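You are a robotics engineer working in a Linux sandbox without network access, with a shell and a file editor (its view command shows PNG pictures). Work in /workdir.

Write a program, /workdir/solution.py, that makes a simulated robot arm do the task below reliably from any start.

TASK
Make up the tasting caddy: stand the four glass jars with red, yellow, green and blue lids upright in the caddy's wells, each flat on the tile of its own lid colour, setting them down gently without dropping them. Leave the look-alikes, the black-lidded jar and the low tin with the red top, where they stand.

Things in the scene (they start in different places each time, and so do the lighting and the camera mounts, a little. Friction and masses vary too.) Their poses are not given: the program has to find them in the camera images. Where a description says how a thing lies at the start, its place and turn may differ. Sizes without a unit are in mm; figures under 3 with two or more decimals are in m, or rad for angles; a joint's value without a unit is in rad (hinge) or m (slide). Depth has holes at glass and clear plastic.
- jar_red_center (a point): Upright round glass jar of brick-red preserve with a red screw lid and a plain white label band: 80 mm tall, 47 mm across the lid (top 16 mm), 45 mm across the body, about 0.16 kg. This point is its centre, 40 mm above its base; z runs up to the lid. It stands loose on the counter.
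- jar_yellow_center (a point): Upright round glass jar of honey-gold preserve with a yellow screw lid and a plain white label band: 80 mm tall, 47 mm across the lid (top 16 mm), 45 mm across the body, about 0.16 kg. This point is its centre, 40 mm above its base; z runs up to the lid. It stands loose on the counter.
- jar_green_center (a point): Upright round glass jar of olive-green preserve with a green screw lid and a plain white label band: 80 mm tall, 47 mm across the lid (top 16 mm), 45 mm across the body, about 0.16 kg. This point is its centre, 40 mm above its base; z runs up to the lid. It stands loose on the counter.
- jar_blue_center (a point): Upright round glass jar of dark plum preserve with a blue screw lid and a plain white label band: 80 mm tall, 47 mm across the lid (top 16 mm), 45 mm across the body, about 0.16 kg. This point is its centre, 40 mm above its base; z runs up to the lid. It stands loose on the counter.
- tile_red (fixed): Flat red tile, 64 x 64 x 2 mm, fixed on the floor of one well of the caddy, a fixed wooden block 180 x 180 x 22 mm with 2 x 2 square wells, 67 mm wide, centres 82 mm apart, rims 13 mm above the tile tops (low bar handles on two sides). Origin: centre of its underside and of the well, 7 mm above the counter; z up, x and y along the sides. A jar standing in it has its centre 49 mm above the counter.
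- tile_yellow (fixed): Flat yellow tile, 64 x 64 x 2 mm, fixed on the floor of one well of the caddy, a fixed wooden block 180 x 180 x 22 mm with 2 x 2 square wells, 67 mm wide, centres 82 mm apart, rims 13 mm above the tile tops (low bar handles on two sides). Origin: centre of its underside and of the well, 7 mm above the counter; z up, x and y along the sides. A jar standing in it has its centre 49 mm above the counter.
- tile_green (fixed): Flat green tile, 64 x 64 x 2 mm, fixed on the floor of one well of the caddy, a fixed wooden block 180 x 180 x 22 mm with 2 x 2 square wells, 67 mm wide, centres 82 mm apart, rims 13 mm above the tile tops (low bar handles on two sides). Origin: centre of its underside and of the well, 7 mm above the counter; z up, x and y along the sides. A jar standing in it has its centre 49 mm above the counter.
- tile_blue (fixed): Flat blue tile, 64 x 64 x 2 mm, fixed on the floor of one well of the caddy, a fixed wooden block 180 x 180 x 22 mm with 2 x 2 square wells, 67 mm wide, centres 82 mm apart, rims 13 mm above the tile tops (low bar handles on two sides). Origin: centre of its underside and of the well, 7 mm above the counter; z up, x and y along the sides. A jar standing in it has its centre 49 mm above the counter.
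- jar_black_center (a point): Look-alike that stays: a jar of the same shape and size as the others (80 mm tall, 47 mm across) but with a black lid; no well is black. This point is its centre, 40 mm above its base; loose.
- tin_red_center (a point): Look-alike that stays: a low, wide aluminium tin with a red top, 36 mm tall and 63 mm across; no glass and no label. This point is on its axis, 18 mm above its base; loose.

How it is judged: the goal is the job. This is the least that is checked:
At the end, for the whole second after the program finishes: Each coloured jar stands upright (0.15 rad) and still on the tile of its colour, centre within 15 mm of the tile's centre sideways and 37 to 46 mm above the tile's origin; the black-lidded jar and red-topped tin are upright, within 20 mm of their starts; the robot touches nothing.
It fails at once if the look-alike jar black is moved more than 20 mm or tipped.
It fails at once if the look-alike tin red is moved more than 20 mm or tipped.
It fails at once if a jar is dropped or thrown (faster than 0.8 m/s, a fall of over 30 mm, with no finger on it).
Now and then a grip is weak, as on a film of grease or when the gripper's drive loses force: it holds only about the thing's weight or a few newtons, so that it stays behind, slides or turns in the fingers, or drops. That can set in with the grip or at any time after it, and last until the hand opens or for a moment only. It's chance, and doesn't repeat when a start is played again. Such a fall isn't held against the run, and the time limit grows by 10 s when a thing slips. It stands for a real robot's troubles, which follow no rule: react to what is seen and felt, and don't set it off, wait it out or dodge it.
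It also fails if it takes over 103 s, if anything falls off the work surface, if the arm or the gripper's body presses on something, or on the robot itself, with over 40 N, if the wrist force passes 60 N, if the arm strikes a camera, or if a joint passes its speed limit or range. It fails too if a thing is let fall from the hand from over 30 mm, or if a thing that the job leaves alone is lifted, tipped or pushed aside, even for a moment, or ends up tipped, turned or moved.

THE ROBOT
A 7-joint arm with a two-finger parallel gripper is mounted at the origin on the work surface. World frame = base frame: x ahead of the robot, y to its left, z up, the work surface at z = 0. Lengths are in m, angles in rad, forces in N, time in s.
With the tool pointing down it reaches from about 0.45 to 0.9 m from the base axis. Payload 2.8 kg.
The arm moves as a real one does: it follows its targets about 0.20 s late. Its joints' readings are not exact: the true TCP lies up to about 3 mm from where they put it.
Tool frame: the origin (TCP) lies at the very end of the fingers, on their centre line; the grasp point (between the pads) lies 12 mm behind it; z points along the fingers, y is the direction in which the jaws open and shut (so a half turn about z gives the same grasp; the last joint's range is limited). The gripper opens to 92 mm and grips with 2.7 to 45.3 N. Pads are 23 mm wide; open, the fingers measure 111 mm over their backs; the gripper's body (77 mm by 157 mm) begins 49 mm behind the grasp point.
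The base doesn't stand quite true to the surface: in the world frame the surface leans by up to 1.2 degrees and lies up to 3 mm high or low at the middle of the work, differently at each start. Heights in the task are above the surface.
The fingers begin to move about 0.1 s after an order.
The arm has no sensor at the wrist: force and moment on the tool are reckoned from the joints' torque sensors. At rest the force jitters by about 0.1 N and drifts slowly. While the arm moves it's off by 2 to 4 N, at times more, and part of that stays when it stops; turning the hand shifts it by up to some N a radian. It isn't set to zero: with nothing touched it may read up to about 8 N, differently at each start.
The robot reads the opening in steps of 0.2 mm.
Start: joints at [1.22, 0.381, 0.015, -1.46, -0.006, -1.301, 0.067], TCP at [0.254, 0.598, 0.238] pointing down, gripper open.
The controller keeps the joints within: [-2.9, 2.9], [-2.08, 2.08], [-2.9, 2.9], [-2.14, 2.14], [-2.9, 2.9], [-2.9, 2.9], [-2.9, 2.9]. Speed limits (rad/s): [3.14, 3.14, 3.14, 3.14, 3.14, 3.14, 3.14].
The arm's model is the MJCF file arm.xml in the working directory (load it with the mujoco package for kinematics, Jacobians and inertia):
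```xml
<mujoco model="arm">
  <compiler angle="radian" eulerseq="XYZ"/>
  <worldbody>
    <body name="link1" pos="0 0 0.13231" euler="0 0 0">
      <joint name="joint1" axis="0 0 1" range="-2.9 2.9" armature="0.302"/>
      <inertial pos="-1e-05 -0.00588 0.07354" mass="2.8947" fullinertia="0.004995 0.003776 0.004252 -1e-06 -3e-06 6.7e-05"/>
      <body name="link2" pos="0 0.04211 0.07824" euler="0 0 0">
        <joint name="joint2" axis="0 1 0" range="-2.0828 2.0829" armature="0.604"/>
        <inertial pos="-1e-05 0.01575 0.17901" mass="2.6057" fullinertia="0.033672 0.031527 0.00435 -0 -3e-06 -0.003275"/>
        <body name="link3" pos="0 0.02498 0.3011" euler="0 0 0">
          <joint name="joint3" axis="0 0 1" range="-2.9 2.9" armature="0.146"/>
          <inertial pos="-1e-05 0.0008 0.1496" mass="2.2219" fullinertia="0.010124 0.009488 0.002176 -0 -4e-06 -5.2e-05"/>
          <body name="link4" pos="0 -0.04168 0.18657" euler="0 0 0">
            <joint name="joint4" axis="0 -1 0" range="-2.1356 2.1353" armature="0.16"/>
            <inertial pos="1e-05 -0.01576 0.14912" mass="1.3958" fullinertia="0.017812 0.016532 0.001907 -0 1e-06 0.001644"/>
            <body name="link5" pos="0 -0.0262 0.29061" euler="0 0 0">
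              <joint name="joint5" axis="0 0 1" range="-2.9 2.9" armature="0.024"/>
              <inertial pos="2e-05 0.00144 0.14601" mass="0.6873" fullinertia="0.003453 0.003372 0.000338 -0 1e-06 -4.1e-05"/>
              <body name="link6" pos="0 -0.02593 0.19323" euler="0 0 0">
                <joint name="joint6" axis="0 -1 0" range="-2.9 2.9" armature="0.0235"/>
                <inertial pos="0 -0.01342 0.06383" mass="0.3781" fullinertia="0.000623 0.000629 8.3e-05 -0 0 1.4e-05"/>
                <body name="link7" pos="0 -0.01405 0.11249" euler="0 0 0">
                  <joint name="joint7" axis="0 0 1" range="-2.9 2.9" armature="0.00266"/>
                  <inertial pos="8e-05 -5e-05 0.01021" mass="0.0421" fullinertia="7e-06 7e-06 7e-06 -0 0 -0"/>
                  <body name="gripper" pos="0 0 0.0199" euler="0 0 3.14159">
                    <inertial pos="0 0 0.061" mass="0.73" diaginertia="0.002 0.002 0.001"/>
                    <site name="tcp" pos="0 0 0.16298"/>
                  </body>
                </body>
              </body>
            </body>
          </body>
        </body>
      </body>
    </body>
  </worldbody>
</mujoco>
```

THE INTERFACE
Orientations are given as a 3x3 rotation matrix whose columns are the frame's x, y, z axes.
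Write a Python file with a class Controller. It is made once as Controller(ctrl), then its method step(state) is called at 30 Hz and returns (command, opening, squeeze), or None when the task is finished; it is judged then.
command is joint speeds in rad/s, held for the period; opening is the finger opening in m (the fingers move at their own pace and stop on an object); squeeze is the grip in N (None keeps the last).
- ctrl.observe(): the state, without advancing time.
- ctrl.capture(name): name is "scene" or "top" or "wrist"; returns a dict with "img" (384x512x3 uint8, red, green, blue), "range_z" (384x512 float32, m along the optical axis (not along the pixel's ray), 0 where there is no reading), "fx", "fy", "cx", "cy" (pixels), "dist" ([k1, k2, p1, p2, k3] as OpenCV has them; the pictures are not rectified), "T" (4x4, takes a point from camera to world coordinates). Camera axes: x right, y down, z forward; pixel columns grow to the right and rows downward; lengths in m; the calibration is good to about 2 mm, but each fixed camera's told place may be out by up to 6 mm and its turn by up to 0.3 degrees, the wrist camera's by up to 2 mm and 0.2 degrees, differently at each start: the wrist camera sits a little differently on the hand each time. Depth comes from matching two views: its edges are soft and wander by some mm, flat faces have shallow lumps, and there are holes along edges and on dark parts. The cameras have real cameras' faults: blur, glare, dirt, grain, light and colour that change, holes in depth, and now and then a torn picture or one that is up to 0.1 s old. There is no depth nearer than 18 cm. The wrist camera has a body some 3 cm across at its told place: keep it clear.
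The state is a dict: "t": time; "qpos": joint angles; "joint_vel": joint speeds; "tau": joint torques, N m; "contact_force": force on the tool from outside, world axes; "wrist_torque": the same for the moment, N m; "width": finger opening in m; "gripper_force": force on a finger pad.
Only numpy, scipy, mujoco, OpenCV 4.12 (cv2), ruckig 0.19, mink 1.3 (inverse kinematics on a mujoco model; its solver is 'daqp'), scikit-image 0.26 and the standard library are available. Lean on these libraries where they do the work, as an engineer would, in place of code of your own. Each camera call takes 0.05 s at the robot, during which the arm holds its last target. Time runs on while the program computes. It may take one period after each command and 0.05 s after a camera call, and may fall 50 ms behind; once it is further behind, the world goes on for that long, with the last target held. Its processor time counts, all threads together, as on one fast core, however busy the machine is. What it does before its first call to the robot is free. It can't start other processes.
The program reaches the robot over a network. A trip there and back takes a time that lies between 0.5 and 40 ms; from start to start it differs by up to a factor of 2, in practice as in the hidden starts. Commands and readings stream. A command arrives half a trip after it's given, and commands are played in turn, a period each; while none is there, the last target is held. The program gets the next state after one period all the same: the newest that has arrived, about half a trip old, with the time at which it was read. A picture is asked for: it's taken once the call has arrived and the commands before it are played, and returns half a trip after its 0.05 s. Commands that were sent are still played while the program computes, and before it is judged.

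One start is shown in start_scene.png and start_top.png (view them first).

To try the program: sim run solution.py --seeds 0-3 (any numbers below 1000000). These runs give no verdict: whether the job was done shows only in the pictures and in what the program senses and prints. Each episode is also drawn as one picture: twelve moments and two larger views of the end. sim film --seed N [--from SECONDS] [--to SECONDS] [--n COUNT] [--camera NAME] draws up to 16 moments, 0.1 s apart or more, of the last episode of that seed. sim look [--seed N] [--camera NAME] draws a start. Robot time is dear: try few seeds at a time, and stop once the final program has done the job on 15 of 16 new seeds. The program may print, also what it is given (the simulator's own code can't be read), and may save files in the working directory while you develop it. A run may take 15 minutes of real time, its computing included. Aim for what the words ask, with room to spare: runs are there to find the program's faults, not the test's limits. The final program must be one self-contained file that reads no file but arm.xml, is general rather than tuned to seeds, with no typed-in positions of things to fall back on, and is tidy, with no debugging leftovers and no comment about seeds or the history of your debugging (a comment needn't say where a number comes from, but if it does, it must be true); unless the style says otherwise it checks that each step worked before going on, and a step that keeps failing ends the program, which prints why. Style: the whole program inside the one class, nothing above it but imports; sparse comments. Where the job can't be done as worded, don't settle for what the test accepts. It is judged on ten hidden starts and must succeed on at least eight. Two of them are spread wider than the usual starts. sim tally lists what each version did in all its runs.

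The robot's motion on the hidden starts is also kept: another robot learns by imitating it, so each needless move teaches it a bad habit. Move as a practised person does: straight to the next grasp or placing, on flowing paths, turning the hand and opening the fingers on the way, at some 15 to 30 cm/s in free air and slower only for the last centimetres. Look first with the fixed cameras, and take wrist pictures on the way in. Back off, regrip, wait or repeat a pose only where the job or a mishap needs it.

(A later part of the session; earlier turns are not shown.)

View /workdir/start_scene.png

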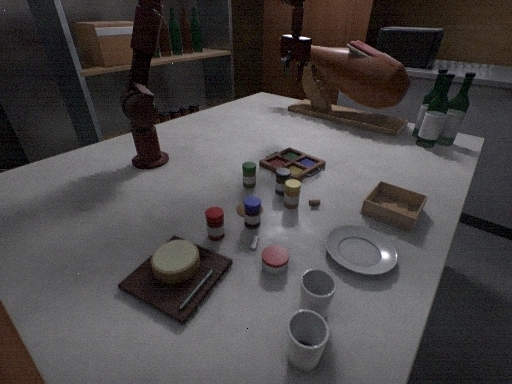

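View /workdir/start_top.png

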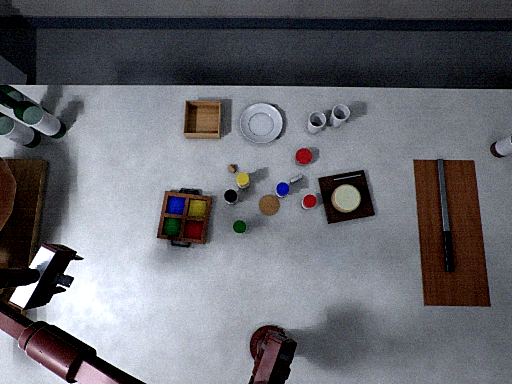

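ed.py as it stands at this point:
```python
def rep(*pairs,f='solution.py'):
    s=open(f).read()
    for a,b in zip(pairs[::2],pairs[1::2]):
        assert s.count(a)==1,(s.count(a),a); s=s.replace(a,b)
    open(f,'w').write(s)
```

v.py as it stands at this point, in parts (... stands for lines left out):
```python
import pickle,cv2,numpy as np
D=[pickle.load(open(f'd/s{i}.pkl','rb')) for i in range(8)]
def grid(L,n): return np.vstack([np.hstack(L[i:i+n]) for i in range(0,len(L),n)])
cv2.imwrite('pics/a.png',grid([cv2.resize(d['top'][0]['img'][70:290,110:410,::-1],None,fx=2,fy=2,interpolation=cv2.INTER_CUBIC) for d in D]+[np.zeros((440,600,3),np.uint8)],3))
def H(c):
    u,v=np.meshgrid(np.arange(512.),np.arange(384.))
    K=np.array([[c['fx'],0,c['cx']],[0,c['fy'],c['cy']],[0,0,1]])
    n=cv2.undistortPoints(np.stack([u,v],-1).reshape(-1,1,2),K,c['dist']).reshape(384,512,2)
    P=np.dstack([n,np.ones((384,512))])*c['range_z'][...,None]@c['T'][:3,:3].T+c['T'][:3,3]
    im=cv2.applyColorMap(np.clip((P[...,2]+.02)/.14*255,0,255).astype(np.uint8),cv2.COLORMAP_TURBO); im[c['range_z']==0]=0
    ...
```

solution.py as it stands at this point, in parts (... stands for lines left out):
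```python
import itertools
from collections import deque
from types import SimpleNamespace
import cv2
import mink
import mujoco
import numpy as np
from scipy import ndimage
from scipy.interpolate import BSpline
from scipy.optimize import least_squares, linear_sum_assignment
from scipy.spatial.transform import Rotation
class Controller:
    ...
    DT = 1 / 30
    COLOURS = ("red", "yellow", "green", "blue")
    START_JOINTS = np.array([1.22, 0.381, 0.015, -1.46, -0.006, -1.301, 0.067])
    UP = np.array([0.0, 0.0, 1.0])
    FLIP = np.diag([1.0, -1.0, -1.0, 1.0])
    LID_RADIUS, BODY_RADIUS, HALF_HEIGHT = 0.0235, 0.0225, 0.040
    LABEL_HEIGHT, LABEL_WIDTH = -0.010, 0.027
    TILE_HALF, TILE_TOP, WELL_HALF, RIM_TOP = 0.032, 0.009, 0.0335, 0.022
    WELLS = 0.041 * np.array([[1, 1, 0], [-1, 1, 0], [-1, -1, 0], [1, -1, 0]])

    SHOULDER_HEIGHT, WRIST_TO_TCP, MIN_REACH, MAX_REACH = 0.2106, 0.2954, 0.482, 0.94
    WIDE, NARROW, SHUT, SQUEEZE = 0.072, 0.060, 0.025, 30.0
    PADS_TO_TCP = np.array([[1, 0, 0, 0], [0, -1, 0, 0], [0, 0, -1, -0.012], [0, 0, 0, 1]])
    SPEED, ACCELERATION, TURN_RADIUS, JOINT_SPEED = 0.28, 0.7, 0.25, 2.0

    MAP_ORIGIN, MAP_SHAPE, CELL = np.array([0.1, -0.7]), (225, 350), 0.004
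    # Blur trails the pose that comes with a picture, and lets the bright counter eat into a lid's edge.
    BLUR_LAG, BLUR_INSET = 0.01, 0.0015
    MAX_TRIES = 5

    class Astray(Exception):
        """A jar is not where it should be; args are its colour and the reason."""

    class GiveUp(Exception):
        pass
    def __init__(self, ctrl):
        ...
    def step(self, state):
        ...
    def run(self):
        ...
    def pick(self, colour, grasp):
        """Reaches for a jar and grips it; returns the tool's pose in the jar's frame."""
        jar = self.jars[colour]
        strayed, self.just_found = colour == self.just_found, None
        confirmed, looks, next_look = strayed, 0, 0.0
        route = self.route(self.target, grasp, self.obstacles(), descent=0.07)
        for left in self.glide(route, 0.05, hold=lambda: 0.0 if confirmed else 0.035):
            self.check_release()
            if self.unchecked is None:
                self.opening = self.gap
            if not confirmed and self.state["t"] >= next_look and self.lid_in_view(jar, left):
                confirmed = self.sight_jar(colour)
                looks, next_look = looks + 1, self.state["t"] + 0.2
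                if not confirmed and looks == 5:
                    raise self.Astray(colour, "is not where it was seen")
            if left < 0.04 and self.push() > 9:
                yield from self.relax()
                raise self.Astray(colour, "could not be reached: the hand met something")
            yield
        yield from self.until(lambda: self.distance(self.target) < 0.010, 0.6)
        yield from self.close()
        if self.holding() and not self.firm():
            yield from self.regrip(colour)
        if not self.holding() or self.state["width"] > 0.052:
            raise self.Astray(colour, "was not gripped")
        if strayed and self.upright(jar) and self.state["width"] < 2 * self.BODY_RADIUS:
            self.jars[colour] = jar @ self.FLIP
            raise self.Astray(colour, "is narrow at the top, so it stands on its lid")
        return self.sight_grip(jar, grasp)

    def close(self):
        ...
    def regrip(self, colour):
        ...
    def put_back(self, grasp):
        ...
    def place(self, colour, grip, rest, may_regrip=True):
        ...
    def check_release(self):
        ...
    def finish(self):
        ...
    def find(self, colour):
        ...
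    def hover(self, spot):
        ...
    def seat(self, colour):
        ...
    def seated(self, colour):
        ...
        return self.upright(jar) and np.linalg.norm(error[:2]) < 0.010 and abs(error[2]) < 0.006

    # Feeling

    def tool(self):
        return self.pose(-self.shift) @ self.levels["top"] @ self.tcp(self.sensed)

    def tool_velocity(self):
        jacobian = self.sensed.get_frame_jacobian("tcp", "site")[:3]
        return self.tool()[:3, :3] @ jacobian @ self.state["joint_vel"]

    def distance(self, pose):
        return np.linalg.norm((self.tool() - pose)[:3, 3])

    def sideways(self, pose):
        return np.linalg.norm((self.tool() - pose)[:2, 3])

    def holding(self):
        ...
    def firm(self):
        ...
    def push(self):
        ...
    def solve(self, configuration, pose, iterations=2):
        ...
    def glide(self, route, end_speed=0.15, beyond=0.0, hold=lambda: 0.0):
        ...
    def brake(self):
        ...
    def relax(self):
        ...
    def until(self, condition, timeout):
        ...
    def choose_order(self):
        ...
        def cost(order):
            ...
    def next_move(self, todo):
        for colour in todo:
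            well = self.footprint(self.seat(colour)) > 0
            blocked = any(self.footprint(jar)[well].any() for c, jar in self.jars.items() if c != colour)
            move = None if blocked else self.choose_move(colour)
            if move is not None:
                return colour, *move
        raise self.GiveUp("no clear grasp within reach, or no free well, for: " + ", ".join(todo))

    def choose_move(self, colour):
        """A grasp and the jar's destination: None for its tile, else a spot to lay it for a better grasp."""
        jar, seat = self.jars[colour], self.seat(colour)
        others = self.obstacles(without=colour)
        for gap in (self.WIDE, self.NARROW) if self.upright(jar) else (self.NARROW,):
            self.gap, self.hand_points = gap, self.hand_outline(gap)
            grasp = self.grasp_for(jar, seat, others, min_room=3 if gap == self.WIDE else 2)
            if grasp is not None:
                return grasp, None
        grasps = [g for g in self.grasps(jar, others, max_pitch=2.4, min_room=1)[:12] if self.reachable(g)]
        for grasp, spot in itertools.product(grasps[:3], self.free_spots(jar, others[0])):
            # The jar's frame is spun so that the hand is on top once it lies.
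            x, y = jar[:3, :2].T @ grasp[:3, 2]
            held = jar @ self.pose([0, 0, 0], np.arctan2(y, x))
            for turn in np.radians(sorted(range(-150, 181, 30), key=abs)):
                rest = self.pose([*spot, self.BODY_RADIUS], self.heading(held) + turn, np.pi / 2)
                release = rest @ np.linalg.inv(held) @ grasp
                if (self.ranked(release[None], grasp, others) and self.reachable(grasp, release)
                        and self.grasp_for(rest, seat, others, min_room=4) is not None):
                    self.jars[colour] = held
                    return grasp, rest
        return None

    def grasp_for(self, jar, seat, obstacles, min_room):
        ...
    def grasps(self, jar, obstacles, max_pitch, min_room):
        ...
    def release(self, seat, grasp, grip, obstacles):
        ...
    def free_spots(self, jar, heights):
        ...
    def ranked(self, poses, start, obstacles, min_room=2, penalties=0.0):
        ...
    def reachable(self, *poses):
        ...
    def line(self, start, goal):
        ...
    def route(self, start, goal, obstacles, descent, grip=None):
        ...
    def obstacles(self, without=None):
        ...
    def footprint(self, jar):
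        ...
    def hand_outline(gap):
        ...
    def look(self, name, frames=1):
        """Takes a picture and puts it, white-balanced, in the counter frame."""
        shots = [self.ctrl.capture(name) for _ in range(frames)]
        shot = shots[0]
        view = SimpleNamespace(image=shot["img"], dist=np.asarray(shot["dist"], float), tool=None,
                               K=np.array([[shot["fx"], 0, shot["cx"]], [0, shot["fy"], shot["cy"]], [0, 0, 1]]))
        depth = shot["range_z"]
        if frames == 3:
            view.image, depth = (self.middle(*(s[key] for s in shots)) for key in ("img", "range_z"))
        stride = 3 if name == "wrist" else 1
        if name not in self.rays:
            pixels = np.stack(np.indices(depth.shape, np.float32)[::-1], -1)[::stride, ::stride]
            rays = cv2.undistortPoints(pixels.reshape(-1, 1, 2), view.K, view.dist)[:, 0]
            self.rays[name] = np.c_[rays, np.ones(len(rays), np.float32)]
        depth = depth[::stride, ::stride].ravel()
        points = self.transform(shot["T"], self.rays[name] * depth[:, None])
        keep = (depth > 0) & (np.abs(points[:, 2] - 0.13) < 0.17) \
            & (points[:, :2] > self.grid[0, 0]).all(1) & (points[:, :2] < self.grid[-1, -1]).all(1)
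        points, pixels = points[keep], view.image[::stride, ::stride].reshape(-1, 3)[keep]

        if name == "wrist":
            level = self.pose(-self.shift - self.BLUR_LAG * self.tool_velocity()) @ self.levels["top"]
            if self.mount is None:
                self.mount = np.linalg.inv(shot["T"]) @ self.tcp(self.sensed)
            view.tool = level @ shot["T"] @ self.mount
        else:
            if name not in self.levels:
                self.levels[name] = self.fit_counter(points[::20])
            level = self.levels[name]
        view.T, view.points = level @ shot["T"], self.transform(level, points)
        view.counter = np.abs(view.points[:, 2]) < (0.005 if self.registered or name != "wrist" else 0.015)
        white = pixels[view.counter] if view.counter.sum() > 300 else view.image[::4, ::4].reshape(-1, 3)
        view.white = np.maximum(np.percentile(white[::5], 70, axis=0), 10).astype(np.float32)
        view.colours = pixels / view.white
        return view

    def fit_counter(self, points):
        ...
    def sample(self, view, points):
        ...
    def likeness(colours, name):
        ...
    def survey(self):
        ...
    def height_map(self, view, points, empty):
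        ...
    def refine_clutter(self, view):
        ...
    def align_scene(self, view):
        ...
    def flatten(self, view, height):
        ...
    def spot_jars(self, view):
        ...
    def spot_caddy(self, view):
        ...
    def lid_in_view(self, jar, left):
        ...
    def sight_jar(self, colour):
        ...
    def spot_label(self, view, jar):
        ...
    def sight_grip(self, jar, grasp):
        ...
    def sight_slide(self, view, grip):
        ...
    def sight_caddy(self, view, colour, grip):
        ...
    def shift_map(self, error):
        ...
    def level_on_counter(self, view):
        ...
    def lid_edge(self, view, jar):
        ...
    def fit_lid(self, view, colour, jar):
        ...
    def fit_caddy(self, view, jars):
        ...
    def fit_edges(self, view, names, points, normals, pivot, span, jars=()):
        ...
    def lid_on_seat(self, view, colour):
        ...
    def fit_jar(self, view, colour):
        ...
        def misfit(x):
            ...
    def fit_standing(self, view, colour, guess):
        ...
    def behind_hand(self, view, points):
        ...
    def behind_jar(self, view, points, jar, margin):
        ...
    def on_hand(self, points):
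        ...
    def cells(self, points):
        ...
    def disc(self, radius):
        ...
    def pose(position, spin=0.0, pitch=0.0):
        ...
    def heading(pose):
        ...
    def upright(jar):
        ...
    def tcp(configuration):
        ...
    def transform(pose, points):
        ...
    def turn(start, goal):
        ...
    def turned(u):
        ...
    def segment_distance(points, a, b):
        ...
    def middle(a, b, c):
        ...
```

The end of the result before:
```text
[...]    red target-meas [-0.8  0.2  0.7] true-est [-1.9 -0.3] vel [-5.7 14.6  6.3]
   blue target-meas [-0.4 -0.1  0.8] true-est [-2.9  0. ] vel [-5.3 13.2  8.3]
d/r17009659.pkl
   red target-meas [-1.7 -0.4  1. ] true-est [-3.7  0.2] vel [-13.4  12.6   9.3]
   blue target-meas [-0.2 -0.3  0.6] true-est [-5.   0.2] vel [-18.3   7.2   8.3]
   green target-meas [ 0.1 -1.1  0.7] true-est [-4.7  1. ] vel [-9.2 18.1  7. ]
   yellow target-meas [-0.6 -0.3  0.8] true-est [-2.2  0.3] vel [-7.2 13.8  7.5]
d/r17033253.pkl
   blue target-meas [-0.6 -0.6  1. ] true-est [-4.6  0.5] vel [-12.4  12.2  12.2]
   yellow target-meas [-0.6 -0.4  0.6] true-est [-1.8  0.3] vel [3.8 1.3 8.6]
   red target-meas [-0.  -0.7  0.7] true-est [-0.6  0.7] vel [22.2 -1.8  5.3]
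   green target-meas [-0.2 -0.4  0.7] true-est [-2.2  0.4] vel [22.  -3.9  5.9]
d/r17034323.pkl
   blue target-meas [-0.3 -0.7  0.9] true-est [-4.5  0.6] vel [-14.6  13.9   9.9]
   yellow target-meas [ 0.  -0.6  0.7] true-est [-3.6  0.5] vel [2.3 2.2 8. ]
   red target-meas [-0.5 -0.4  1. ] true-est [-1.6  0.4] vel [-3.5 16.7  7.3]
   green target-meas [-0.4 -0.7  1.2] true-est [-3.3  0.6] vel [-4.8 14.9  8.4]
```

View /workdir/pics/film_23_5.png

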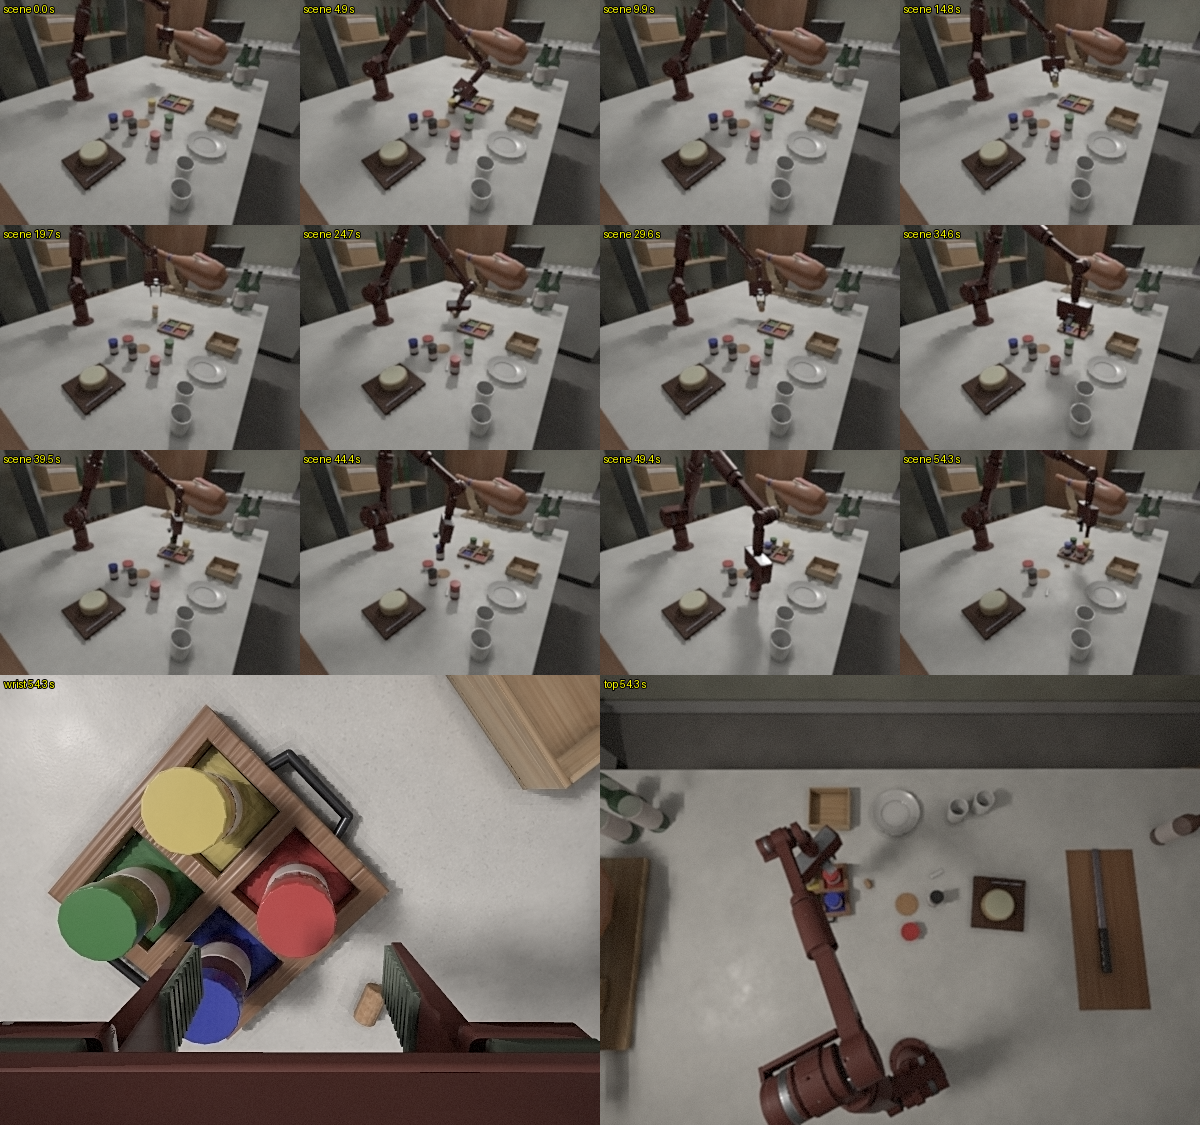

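```bash
cd /workdir; python3 - <<'E'
from ed import rep
s=open('solution.py').read()
def between(a,b): return s[s.index(a):s.index(b)]
rep(between('    def tool_velocity','    def distance(self'),'',' - self.BLUR_LAG * self.tool_velocity()','',
between('    # Blur trails','    MAX_TRIES = 5'),"    BLUR_INSET = 0.0015  # blur lets the bright counter eat into a lid's edge\n",
'confirmed, looks, next_look = strayed, 0','confirmed, looks, next_look = strayed or not self.upright(jar), 0',
'''        """A grasp and the jar's destination: None for its tile, else a spot to lay it for a better grasp."""''','''        """(grasp, rest), or None; rest is where to lay the jar first if it can't go straight to its tile."""''',
'''        for colour in todo:
            well''','''        for colour in todo:
            well''')
E
sed -n 1,290p solution.py; awk 'length>120' solution.py; timeout 1800 sim run solution.py --seeds 100-107
```

```text
import itertools
from collections import deque
from types import SimpleNamespace

import cv2
import mink
import mujoco
import numpy as np
from scipy import ndimage
from scipy.interpolate import BSpline
from scipy.optimize import least_squares, linear_sum_assignment
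from scipy.spatial.transform import Rotation


class Controller:
    """Stands each coloured jar on its tile.

    Poses are 4x4 matrices in the counter frame: the base frame levelled on the counter.
    Actions are generators that yield once per control period.
    """

    DT = 1 / 30
    COLOURS = ("red", "yellow", "green", "blue")
    START_JOINTS = np.array([1.22, 0.381, 0.015, -1.46, -0.006, -1.301, 0.067])
    UP = np.array([0.0, 0.0, 1.0])
    FLIP = np.diag([1.0, -1.0, -1.0, 1.0])

    LID_RADIUS, BODY_RADIUS, HALF_HEIGHT = 0.0235, 0.0225, 0.040
    LABEL_HEIGHT, LABEL_WIDTH = -0.010, 0.027
    TILE_HALF, TILE_TOP, WELL_HALF, RIM_TOP = 0.032, 0.009, 0.0335, 0.022
    WELLS = 0.041 * np.array([[1, 1, 0], [-1, 1, 0], [-1, -1, 0], [1, -1, 0]])

    SHOULDER_HEIGHT, WRIST_TO_TCP, MIN_REACH, MAX_REACH = 0.2106, 0.2954, 0.482, 0.94
    WIDE, NARROW, SHUT, SQUEEZE = 0.072, 0.060, 0.025, 30.0
    PADS_TO_TCP = np.array([[1, 0, 0, 0], [0, -1, 0, 0], [0, 0, -1, -0.012], [0, 0, 0, 1]])
    SPEED, ACCELERATION, TURN_RADIUS, JOINT_SPEED = 0.28, 0.7, 0.25, 2.0

    MAP_ORIGIN, MAP_SHAPE, CELL = np.array([0.1, -0.7]), (225, 350), 0.004
    BLUR_INSET = 0.0015  # blur lets the bright counter eat into a lid's edge
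    MAX_TRIES = 5

    class Astray(Exception):
        """A jar is not where it should be; args are its colour and the reason."""

    class GiveUp(Exception):
        pass

    def __init__(self, ctrl):
        cv2.setNumThreads(1)
        self.ctrl = ctrl
        model = mujoco.MjModel.from_xml_path("arm.xml")
        self.arm, self.trial, self.sensed = (mink.Configuration(model) for _ in range(3))
        self.tool_task = mink.FrameTask("tcp", "site", position_cost=1.0, orientation_cost=0.3)
        self.posture_task = mink.PostureTask(model, cost=[0, 0, 0.02, 0, 0, 0, 0], gain=0.1)
        self.posture_task.set_target(self.START_JOINTS)
        self.limits = [mink.ConfigurationLimit(model, min_distance_from_limits=0.02)]
        self.spline = BSpline(np.r_[0, 0, 0, np.linspace(0, 1, 6), 1, 1, 1], np.eye(8), 3)
        self.grid = np.stack(np.indices(self.MAP_SHAPE), -1) * self.CELL + self.MAP_ORIGIN
        self.gap, self.hand_points = self.WIDE, self.hand_outline(self.WIDE)
        self.jar_points = np.array([(np.cos(t), np.sin(t), z) for t in np.radians(np.arange(0, 360, 30))
                                    for z in (-1, 0, 1)]) * [self.LID_RADIUS, self.LID_RADIUS, self.HALF_HEIGHT]

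        self.rays, self.levels, self.jars = {}, {}, {}
        self.mount = self.caddy = self.unchecked = self.just_found = None
        # The wrist camera shifts the map as a whole, and nudges the end of the current route.
        self.shift, self.registered, self.caddy_confirmed = np.zeros(3), False, False
        self.nudge, self.off_route = np.zeros(3), np.zeros(3)
        self.opening = self.gap
        self.velocity = np.zeros(3)
        self.forces = deque(maxlen=14)
        self.job = self.run()

    def step(self, state):
        self.state = state
        self.sensed.update(state["qpos"])
        self.forces.append(state["contact_force"][2])
        try:
            next(self.job)
        except StopIteration:
            return None
        except self.GiveUp as reason:
            print(f"Giving up: {reason}")
            return None
        before = self.arm.q
        self.solve(self.arm, self.target)
        speeds = (self.arm.q - before) / self.DT
        speeds /= max(1.0, np.abs(speeds).max() / self.JOINT_SPEED)
        self.arm.update(before + speeds * self.DT)
        return speeds, self.opening, self.SQUEEZE

    # The job

    def run(self):
        # The readings have some play about the targets the arm starts with.
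        reading = self.state["qpos"]
        self.arm.update(np.clip(self.START_JOINTS, reading - 0.004, reading + 0.004))
        self.survey()
        self.target = self.levels["top"] @ self.tcp(self.arm)
        todo = self.choose_order()
        tries = dict.fromkeys(self.COLOURS, 0)
        while True:
            try:
                while todo:
                    colour, grasp, rest = self.next_move(todo)
                    grip = yield from self.pick(colour, grasp)
                    yield from self.place(colour, grip, rest)
                    if rest is not None:
                        raise self.Astray(colour, "was laid down for a better grasp")
                    todo.remove(colour)
                    self.unchecked = colour
                yield from self.finish()
                print("All four jars stand on their tiles.")
                return
            except self.Astray as mishap:
                colour, reason = mishap.args
            print(f"{self.state['t']:.1f} s: the {colour} jar {reason}")
            tries[colour] += 1
            if tries[colour] >= self.MAX_TRIES:
                raise self.GiveUp(f"the {colour} jar went wrong {self.MAX_TRIES} times")
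            yield from self.find(colour)
            todo = [c for c in todo if c != colour]
            if not self.seated(colour):
                todo.insert(0, colour)

    def pick(self, colour, grasp):
        """Reaches for a jar and grips it; returns the tool's pose in the jar's frame."""
        jar = self.jars[colour]
        strayed, self.just_found = colour == self.just_found, None
        confirmed, looks, next_look = strayed or not self.upright(jar), 0, 0.0
        route = self.route(self.target, grasp, self.obstacles(), descent=0.07)
        for left in self.glide(route, 0.05, hold=lambda: 0.0 if confirmed else 0.035):
            self.check_release()
            if self.unchecked is None:
                self.opening = self.gap
            if not confirmed and self.state["t"] >= next_look and self.lid_in_view(jar, left):
                confirmed = self.sight_jar(colour)
                looks, next_look = looks + 1, self.state["t"] + 0.2
                if not confirmed and looks == 5:
                    raise self.Astray(colour, "is not where it was seen")
            if left < 0.04 and self.push() > 9:
                yield from self.relax()
                raise self.Astray(colour, "could not be reached: the hand met something")
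            yield
        yield from self.until(lambda: self.distance(self.target) < 0.010, 0.6)
        yield from self.close()
        if self.holding() and not self.firm():
            yield from self.regrip(colour)
        if not self.holding() or self.state["width"] > 0.052:
            raise self.Astray(colour, "was not gripped")
        if strayed and self.upright(jar) and self.state["width"] < 2 * self.BODY_RADIUS:
            self.jars[colour] = jar @ self.FLIP
            raise self.Astray(colour, "is narrow at the top, so it stands on its lid")
        return self.sight_grip(jar, grasp)

    def close(self):
        while self.opening > 0.044:
            self.opening -= 0.004
            yield
        self.opening = self.SHUT
        yield from self.until(self.firm, 0.5)

    def regrip(self, colour):
        print(f"{self.state['t']:.1f} s: the grip on the {colour} jar feels weak")
        self.opening = self.NARROW
        yield from self.until(lambda: self.state["width"] > 0.056, 0.6)
        yield from self.close()

    def put_back(self, grasp):
        yield from self.brake()
        for _ in itertools.chain(self.glide(self.line(self.target, grasp), 0.03),
                                 self.until(lambda: self.distance(grasp) < 0.003, 0.4)):
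            if not self.holding() or self.push() > 7:
                yield from self.relax()
                return
            yield

    def place(self, colour, grip, rest, may_regrip=True):
        """Carries the held jar to its tile, or to `rest` if given, and lets go when it touches down."""
        others = self.obstacles(without=colour)
        goal = self.release(self.seat(colour), self.target, grip, others) if rest is None else rest @ grip
        if goal is None:
            raise self.Astray(colour, "cannot be set down as it is held")
        route = self.route(self.target, goal, others, descent=0.06, grip=grip)
        sighted, looks, next_look = rest is not None, 0, 0.0
        grasp, last_firm = self.target, self.state["t"]
        for left in self.glide(route, 0.018, beyond=0.008, hold=lambda: 0.0 if sighted else 0.025):
            if not self.holding():
                if self.sideways(self.jars[colour]) > 0.05:
                    self.jars[colour] = self.pose([*self.tool()[:2, 3], self.HALF_HEIGHT + self.RIM_TOP])
                raise self.Astray(colour, "slipped from the fingers")
            if self.firm():
                last_firm = self.state["t"]
            elif may_regrip and self.state["t"] > last_firm + 0.15 and self.sideways(grasp) < 0.02:
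                yield from self.put_back(grasp)
                if not self.holding():
                    raise self.Astray(colour, "stayed behind")
                yield from self.regrip(colour)
                yield from self.place(colour, self.sight_grip(grasp @ np.linalg.inv(grip), grasp), rest, False)
                return
            over = left < 0.04 or (left < 0.07 and self.sideways(goal) < 0.03)
            if over and not sighted and self.state["t"] >= next_look:
                view = self.look("wrist")
                sighted = self.sight_caddy(view, colour, grip) or looks == 2
                self.nudge[2] = self.sight_slide(view, grip)
                looks, next_look = looks + 1, self.state["t"] + 0.2
            if left < 0.05 and self.push() > (2.8 if left < 0.002 else 6.0):
                break
            yield
        else:
            yield from self.until(lambda: self.push() > 2.8, 0.2)
        self.jars[colour] = self.seat(colour) if rest is None else rest
        self.opening = self.gap
        yield from self.relax()
        yield from self.until(lambda: self.state["width"] > 0.054, 1.0)

    def check_release(self):
        """Looks at the jar last let go of, once the rising hand has it in view."""
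        colour = self.unchecked
        if colour is None or self.tool()[2, 3] < self.TILE_TOP + 2 * self.HALF_HEIGHT - 0.012:
            return
        self.unchecked = None
        for _ in range(2):
            error = self.fit_lid(self.look("wrist"), colour, self.seat(colour))
            if error is not None and np.linalg.norm(error) < 0.010:
                return
        raise self.Astray(colour, "was not seen on its tile")

    def finish(self):
        clear = self.target.copy()
        clear[2, 3] = max(clear[2, 3], 0.16)
        for _ in self.glide(self.line(self.target, clear)):
            self.check_release()
            yield
        doubtful = self.COLOURS
        for name in ("scene", "wrist", "top"):
            view = self.look(name)
            doubtful = [c for c in doubtful if not self.lid_on_seat(view, c)]
            if not doubtful:
                return
        raise self.Astray(doubtful[0], "was not seen on its tile at the end")

    def find(self, colour):
        """Lets go, and looks for a jar until the wrist camera sees it at rest."""
        self.opening, self.unchecked = self.gap, None
        yield from self.brake()
        yield from self.until(lambda: self.state["width"] > self.gap - 0.005, 0.6)
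        last = None
        for _ in range(20):
            view = self.look("wrist")
            jar, before = self.fit_jar(view, colour), self.jars[colour]
            if jar is None and self.upright(before) and before[2, 3] < self.HALF_HEIGHT + 0.004:
                # One that stayed behind is too near for depth.
                jar = self.fit_standing(view, colour, before)
            if jar is not None and last is not None and np.abs(jar - last)[:3, 3].max() < 0.002:
                self.jars[colour], self.just_found = jar, colour
                self.refine_clutter(view)
                return
            last = jar
            for name in ("scene", "top"):
                if jar is None:
                    jar = self.fit_jar(self.look(name), colour)
            if jar is not None and (last is not None or np.abs(jar - before)[:2, 3].max() > 0.02):
                self.jars[colour] = jar
            if last is None:
                yield from self.hover(self.jars[colour][:2, 3])
            yield from self.until(lambda: False, 0.2)
        raise self.GiveUp(f"the {colour} jar cannot be found at rest")

    def hover(self, spot):
        radius = np.linalg.norm(spot)
        goal = self.pose([*spot * np.clip(radius, 0.45, 0.8) / radius, 0.18],
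                         self.heading(self.target) + np.pi) @ self.FLIP
        if self.distance(goal) > 0.02:
            yield from self.glide(self.route(self.target, goal, self.obstacles(), descent=0.0))

    def seat(self, colour):
        well = self.caddy @ np.r_[self.WELLS[self.well_of[colour]], 1]
        return self.pose([*well[:2], self.TILE_TOP + self.HALF_HEIGHT])

    def seated(self, colour):
        jar = self.jars[colour]
        error = (jar - self.seat(colour))[:3, 3]
        return self.upright(jar) and np.linalg.norm(error[:2]) < 0.010 and abs(error[2]) < 0.006

    # Feeling

    def tool(self):
        return self.pose(-self.shift) @ self.levels["top"] @ self.tcp(self.sensed)

    def distance(self, pose):
seed 100: ran (26.16 s, 0.07 s of it while the program computed)
  peaks (forces smoothed over 0.04 s; joint_speed as a share of its limit): {'wrist_N': 6.45, 'joint_speed': 0.32}
  printed:
    All four jars stand on their tiles.
seed 101: ran (27.99 s, 0.07 s of it while the program computed)
  peaks (forces smoothed over 0.04 s; joint_speed as a share of its limit): {'wrist_N': 10.77, 'joint_speed': 0.2}
  printed:
    All four jars stand on their tiles.
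seed 102: ran (30.61 s, 0.07 s of it while the program computed)
  peaks (forces smoothed over 0.04 s; joint_speed as a share of its limit): {'wrist_N': 7.06, 'joint_speed': 0.21}
  printed:
    6.1 s: the grip on the green jar feels weak
    All four jars stand on their tiles.
seed 103: ran (30.41 s, 0.07 s of it while the program computed)
  peaks (forces smoothed over 0.04 s; joint_speed as a share of its limit): {'wrist_N': 6.95, 'joint_speed': 0.26}
  printed:
    4.0 s: the blue jar stayed behind
    22.6 s: the yellow jar stayed behind
    All four jars stand on their tiles.
seed 104: ran (27.16 s, 0.07 s of it while the program computed)
  peaks (forces smoothed over 0.04 s; joint_speed as a share of its limit): {'wrist_N': 9.06, 'joint_speed': 0.29}
  printed:
    All four jars stand on their tiles.
seed 105: ran (28.23 s, 0.07 s of it while the program computed)
  peaks (forces smoothed over 0.04 s; joint_speed as a share of its limit): {'wrist_N': 5.93, 'joint_speed': 0.26}
  printed:
    All four jars stand on their tiles.
seed 106: ran (26.62 s, 0.07 s of it while the program computed)
  peaks (forces smoothed over 0.04 s; joint_speed as a share of its limit): {'wrist_N': 8.04, 'joint_speed': 0.22}
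  printed:
    All four jars stand on their tiles.
seed 107: ran (26.42 s, 0.07 s of it while the program computed)
  peaks (forces smoothed over 0.04 s; joint_speed as a share of its limit): {'wrist_N': 7.0, 'joint_speed': 0.21}
  printed:
    All four jars stand on their tiles.
seed 100 drawn, picture: /workdir/pics/film_31_100.png
seed 101 drawn, picture: /workdir/pics/film_31_101.png
seed 102 drawn, picture: /workdir/pics/film_31_102.png
seed 103 drawn, picture: /workdir/pics/film_31_103.png
seed 104 drawn, picture: /workdir/pics/film_31_104.png
seed 105 drawn, picture: /workdir/pics/film_31_105.png
seed 106 drawn, picture: /workdir/pics/film_31_106.png
seed 107 drawn, picture: /workdir/pics/film_31_107.png
8 run
```

```bash
cd /workdir; cat > ends.py <<'E'
import sys,cv2,numpy as np
I=[]
for f in sys.argv[1:]:
    a=cv2.imread(f); s=np.vstack([a[50:200,30:270],a[500:650,930:1170]])
    im=np.hstack([cv2.resize(s,(320,400)),cv2.resize(a[675:,:600],(533,400))]); cv2.putText(im,f[-7:-4],(330,50),0,1,(0,255,0),2); I.append(im)
cv2.imwrite('pics/a.png',np.vstack([np.hstack(I[i:i+2]) for i in range(0,len(I),2)]))
E
python3 ends.py pics/film_31_10*.png; sim film --seed 103 --from 3.3 --to 6.3 --n 12 --camera wrist
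```

View /workdir/pics/a.png

```text
picture: /workdir/pics/part_0_103.png
```

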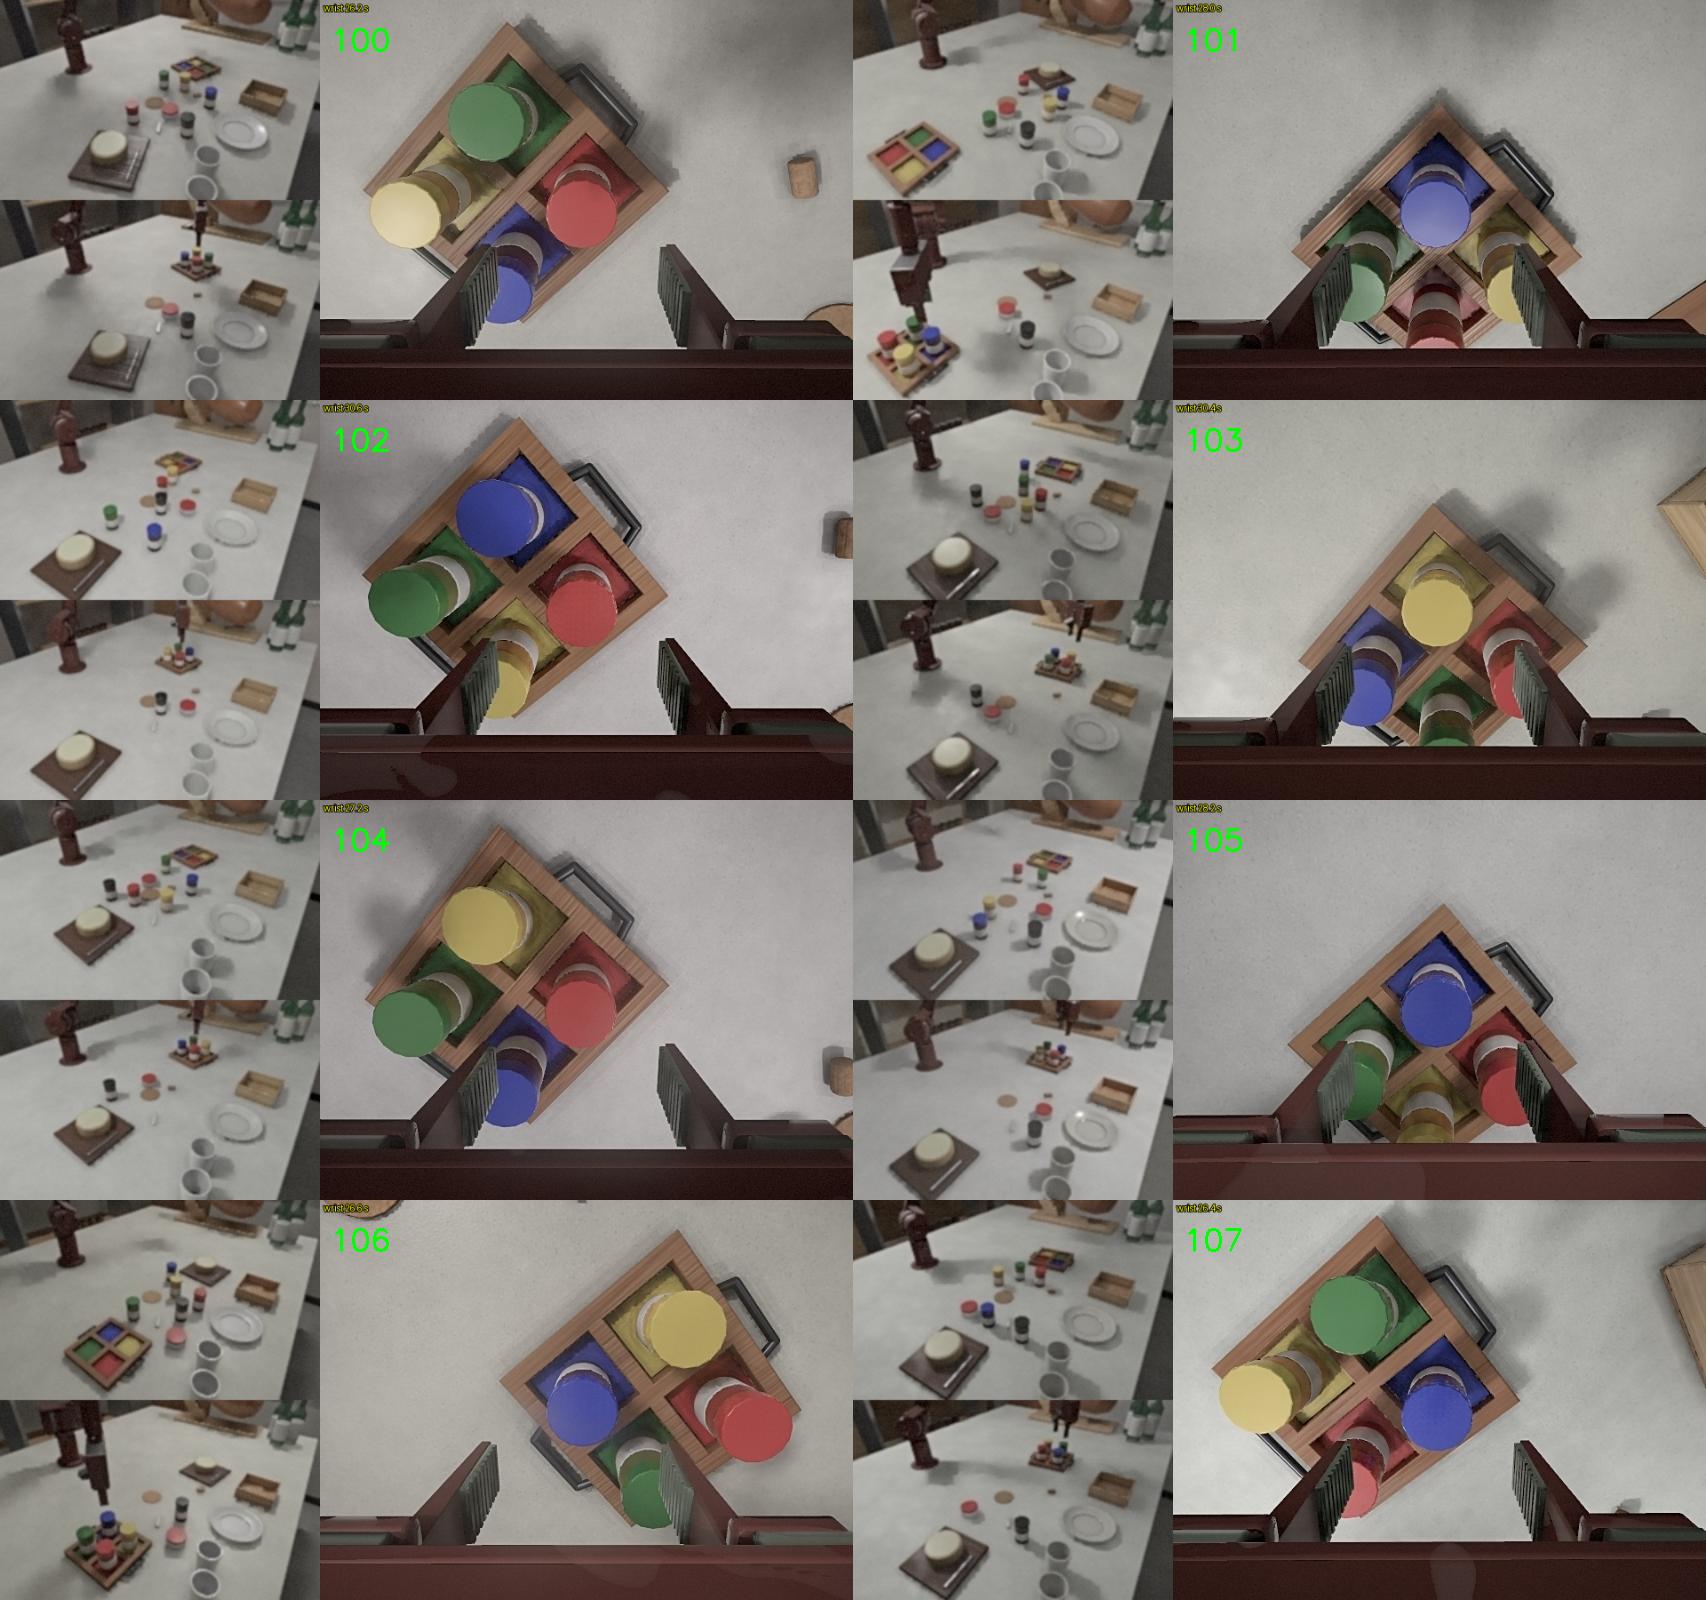

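View /workdir/pics/part_0_103.png

```bash
cd /workdir; timeout 1800 sim run solution.py --seeds 108-115 | tee out.txt | grep -v drawn; python3 ends.py $(grep -o '/workdir/pics/film.*png' out.txt)
```

View /workdir/pics/a.png

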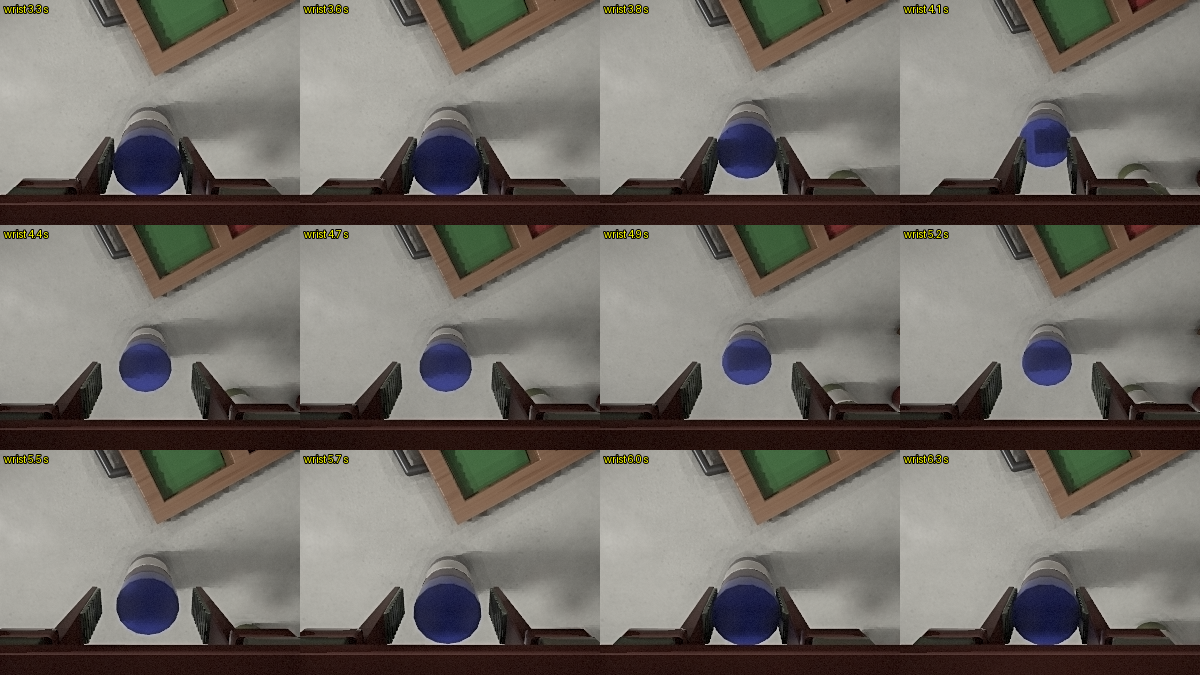

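```text
seed 108: ran (27.16 s, 0.07 s of it while the program computed)
  peaks (forces smoothed over 0.04 s; joint_speed as a share of its limit): {'wrist_N': 5.52, 'joint_speed': 0.25}
  printed:
    All four jars stand on their tiles.
seed 109: ran (26.07 s, 0.08 s of it while the program computed)
  peaks (forces smoothed over 0.04 s; joint_speed as a share of its limit): {'wrist_N': 5.74, 'joint_speed': 0.22}
  printed:
    All four jars stand on their tiles.
seed 110: ran (31.87 s, 0.07 s of it while the program computed)
  peaks (forces smoothed over 0.04 s; joint_speed as a share of its limit): {'wrist_N': 6.64, 'joint_speed': 0.22}
  printed:
    24.2 s: the green jar stayed behind
    All four jars stand on their tiles.
seed 111: ran (32.49 s, 0.07 s of it while the program computed)
  peaks (forces smoothed over 0.04 s; joint_speed as a share of its limit): {'wrist_N': 10.35, 'joint_speed': 0.25}
  printed:
    19.4 s: the grip on the yellow jar feels weak
    All four jars stand on their tiles.
seed 112: ran (27.72 s, 0.07 s of it while the program computed)
  peaks (forces smoothed over 0.04 s; joint_speed as a share of its limit): {'wrist_N': 9.38, 'joint_speed': 0.27}
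  printed:
    All four jars stand on their tiles.
seed 113: ran (28.16 s, 0.07 s of it while the program computed)
  peaks (forces smoothed over 0.04 s; joint_speed as a share of its limit): {'wrist_N': 5.92, 'joint_speed': 0.29}
  printed:
    All four jars stand on their tiles.
seed 114: ran (28.13 s, 0.07 s of it while the program computed)
  peaks (forces smoothed over 0.04 s; joint_speed as a share of its limit): {'wrist_N': 7.74, 'joint_speed': 0.24}
  printed:
    All four jars stand on their tiles.
seed 115: ran (30.34 s, 0.07 s of it while the program computed)
  peaks (forces smoothed over 0.04 s; joint_speed as a share of its limit): {'wrist_N': 7.62, 'joint_speed': 0.29}
  printed:
    16.0 s: the red jar stayed behind
    All four jars stand on their tiles.
8 run
```

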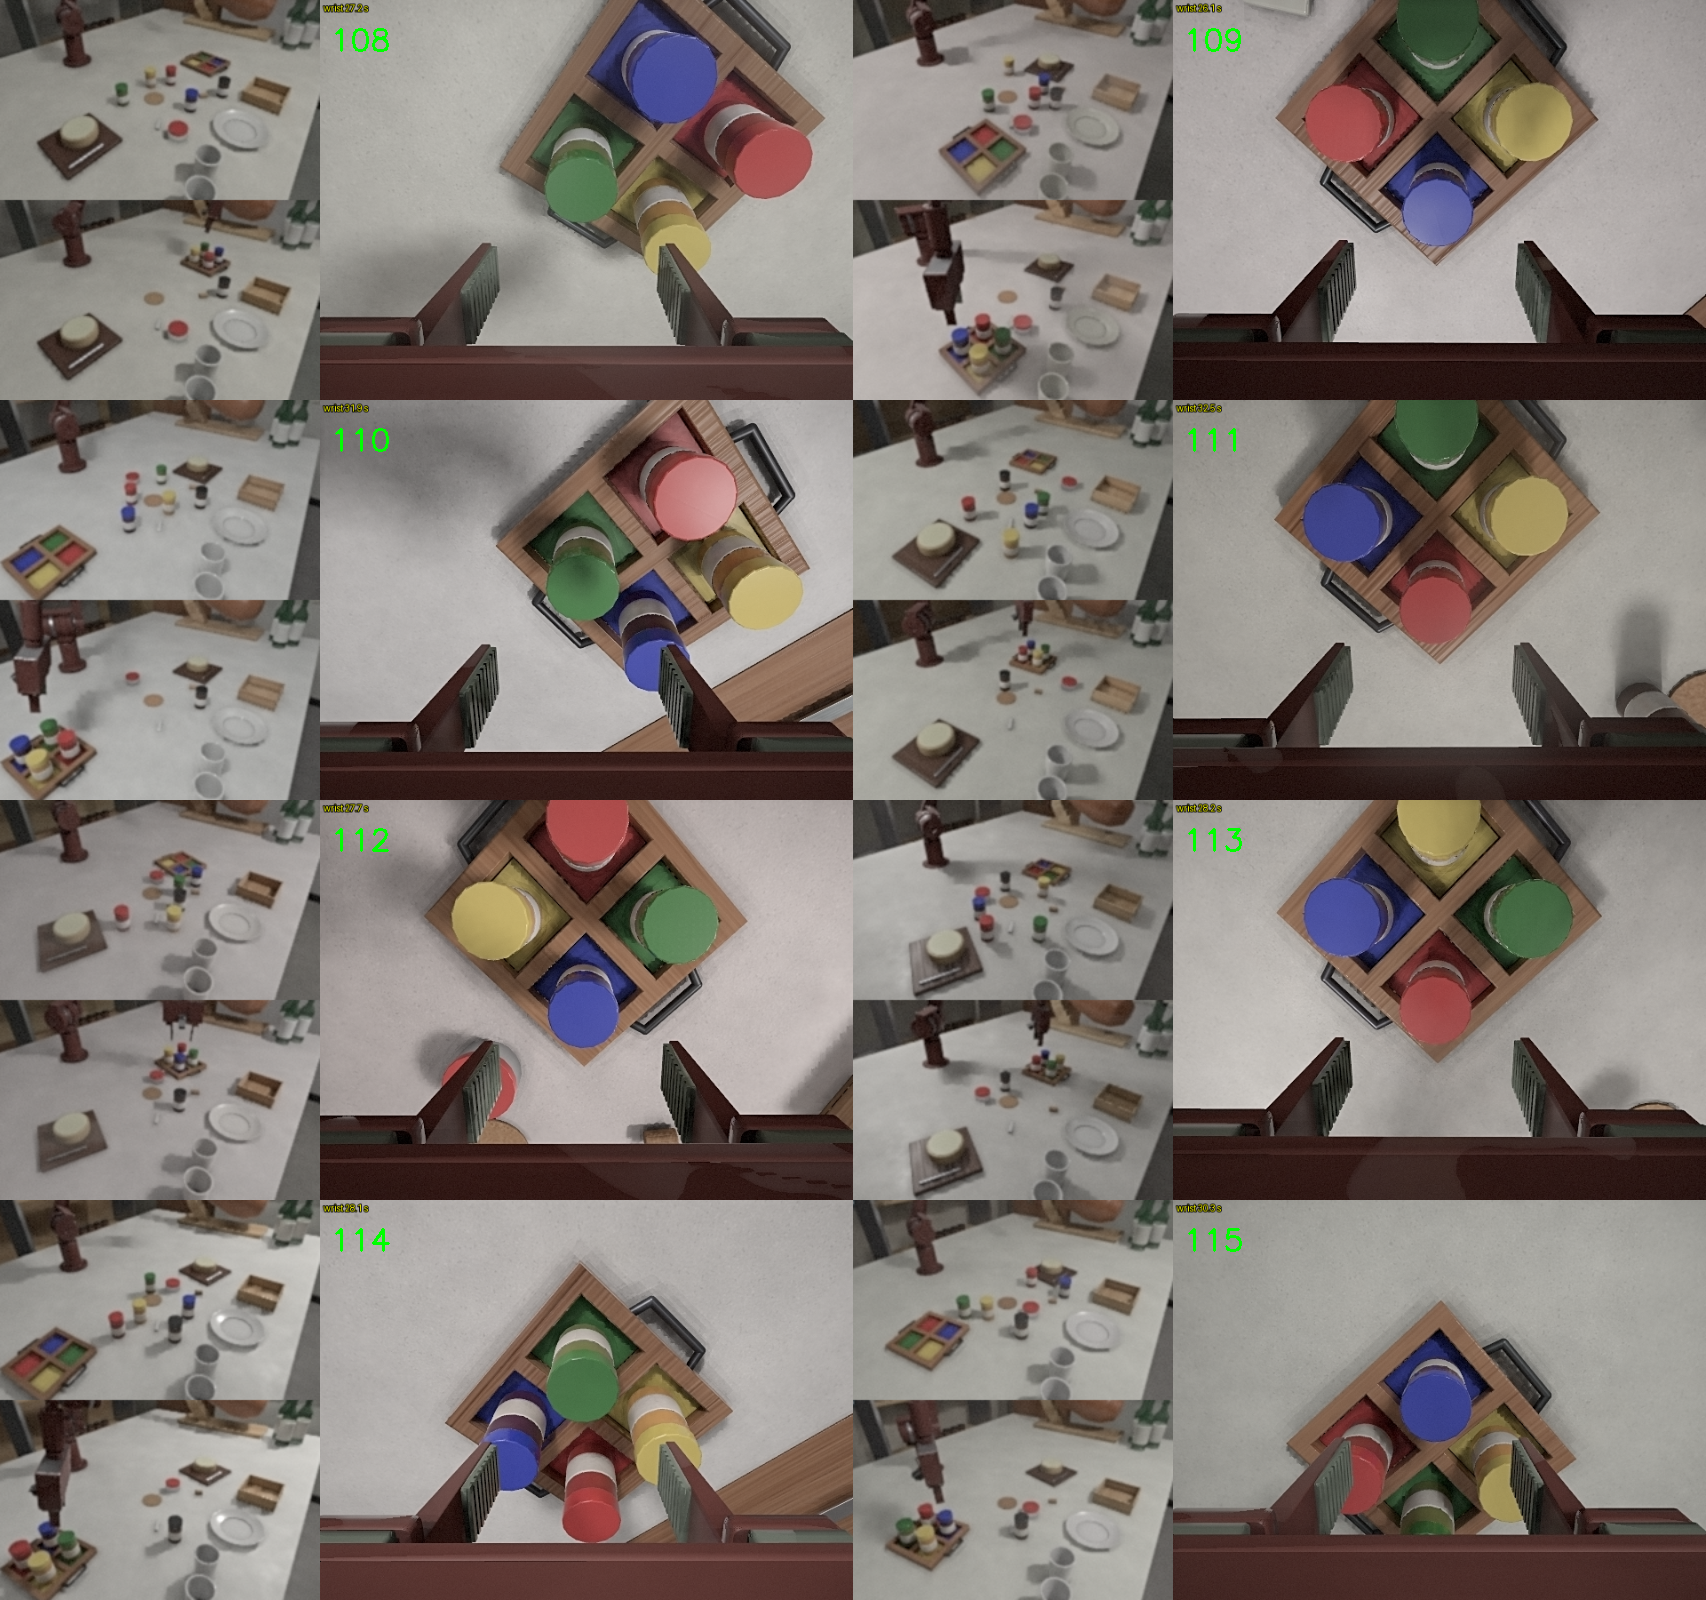

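```bash
cd /workdir; sim tally | tail -25; rm -rf d __pycache__ out.txt; rm -f grab.py probe.py rec.py plot.py v.py v2.py v3.py off.py off2.py ed.py dev*.py drop.py flip.py show.py replay.py t1.py t2.py t3.py clear.py ends.py; ls
```

```text
version 1, grab.py: 8 runs, on seeds 0-7; peak wrist force 0 N, highest fall 0 mm, largest shift of a thing to be left alone 0 mm
version 2, probe.py: 1 runs, on seeds 1; peak wrist force 18 N, highest fall 0 mm, largest shift of a thing to be left alone 0 mm
version 3, dev.py: 2 runs, on seeds 3-4; peak wrist force 14 N, highest fall 0 mm, largest shift of a thing to be left alone 0 mm
version 4, devdrop.py: 2 runs, on seeds 0-1; peak wrist force 7 N, highest fall 57 mm, largest shift of a thing to be left alone 0 mm
version 5, devdrop.py: 2 runs, on seeds 0-1; peak wrist force 12 N, highest fall 61 mm, largest shift of a thing to be left alone 0 mm
version 6, devflip.py: 1 runs, on seeds 5; peak wrist force 8 N, highest fall 0 mm, largest shift of a thing to be left alone 0 mm
version 7, dev.py: 6 runs, on seeds 10-15; peak wrist force 10 N, highest fall 0 mm, largest shift of a thing to be left alone 0 mm
version 8, devflip.py: 1 runs, on seeds 5; peak wrist force 6 N, highest fall 0 mm, largest shift of a thing to be left alone 0 mm
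version 9, solution.py as it stands: 16 runs, on seeds 100-115; peak wrist force 11 N, highest fall 0 mm, largest shift of a thing to be left alone 0 mm
arm.xml
pics
solution.py
start_scene.png
start_top.png
```

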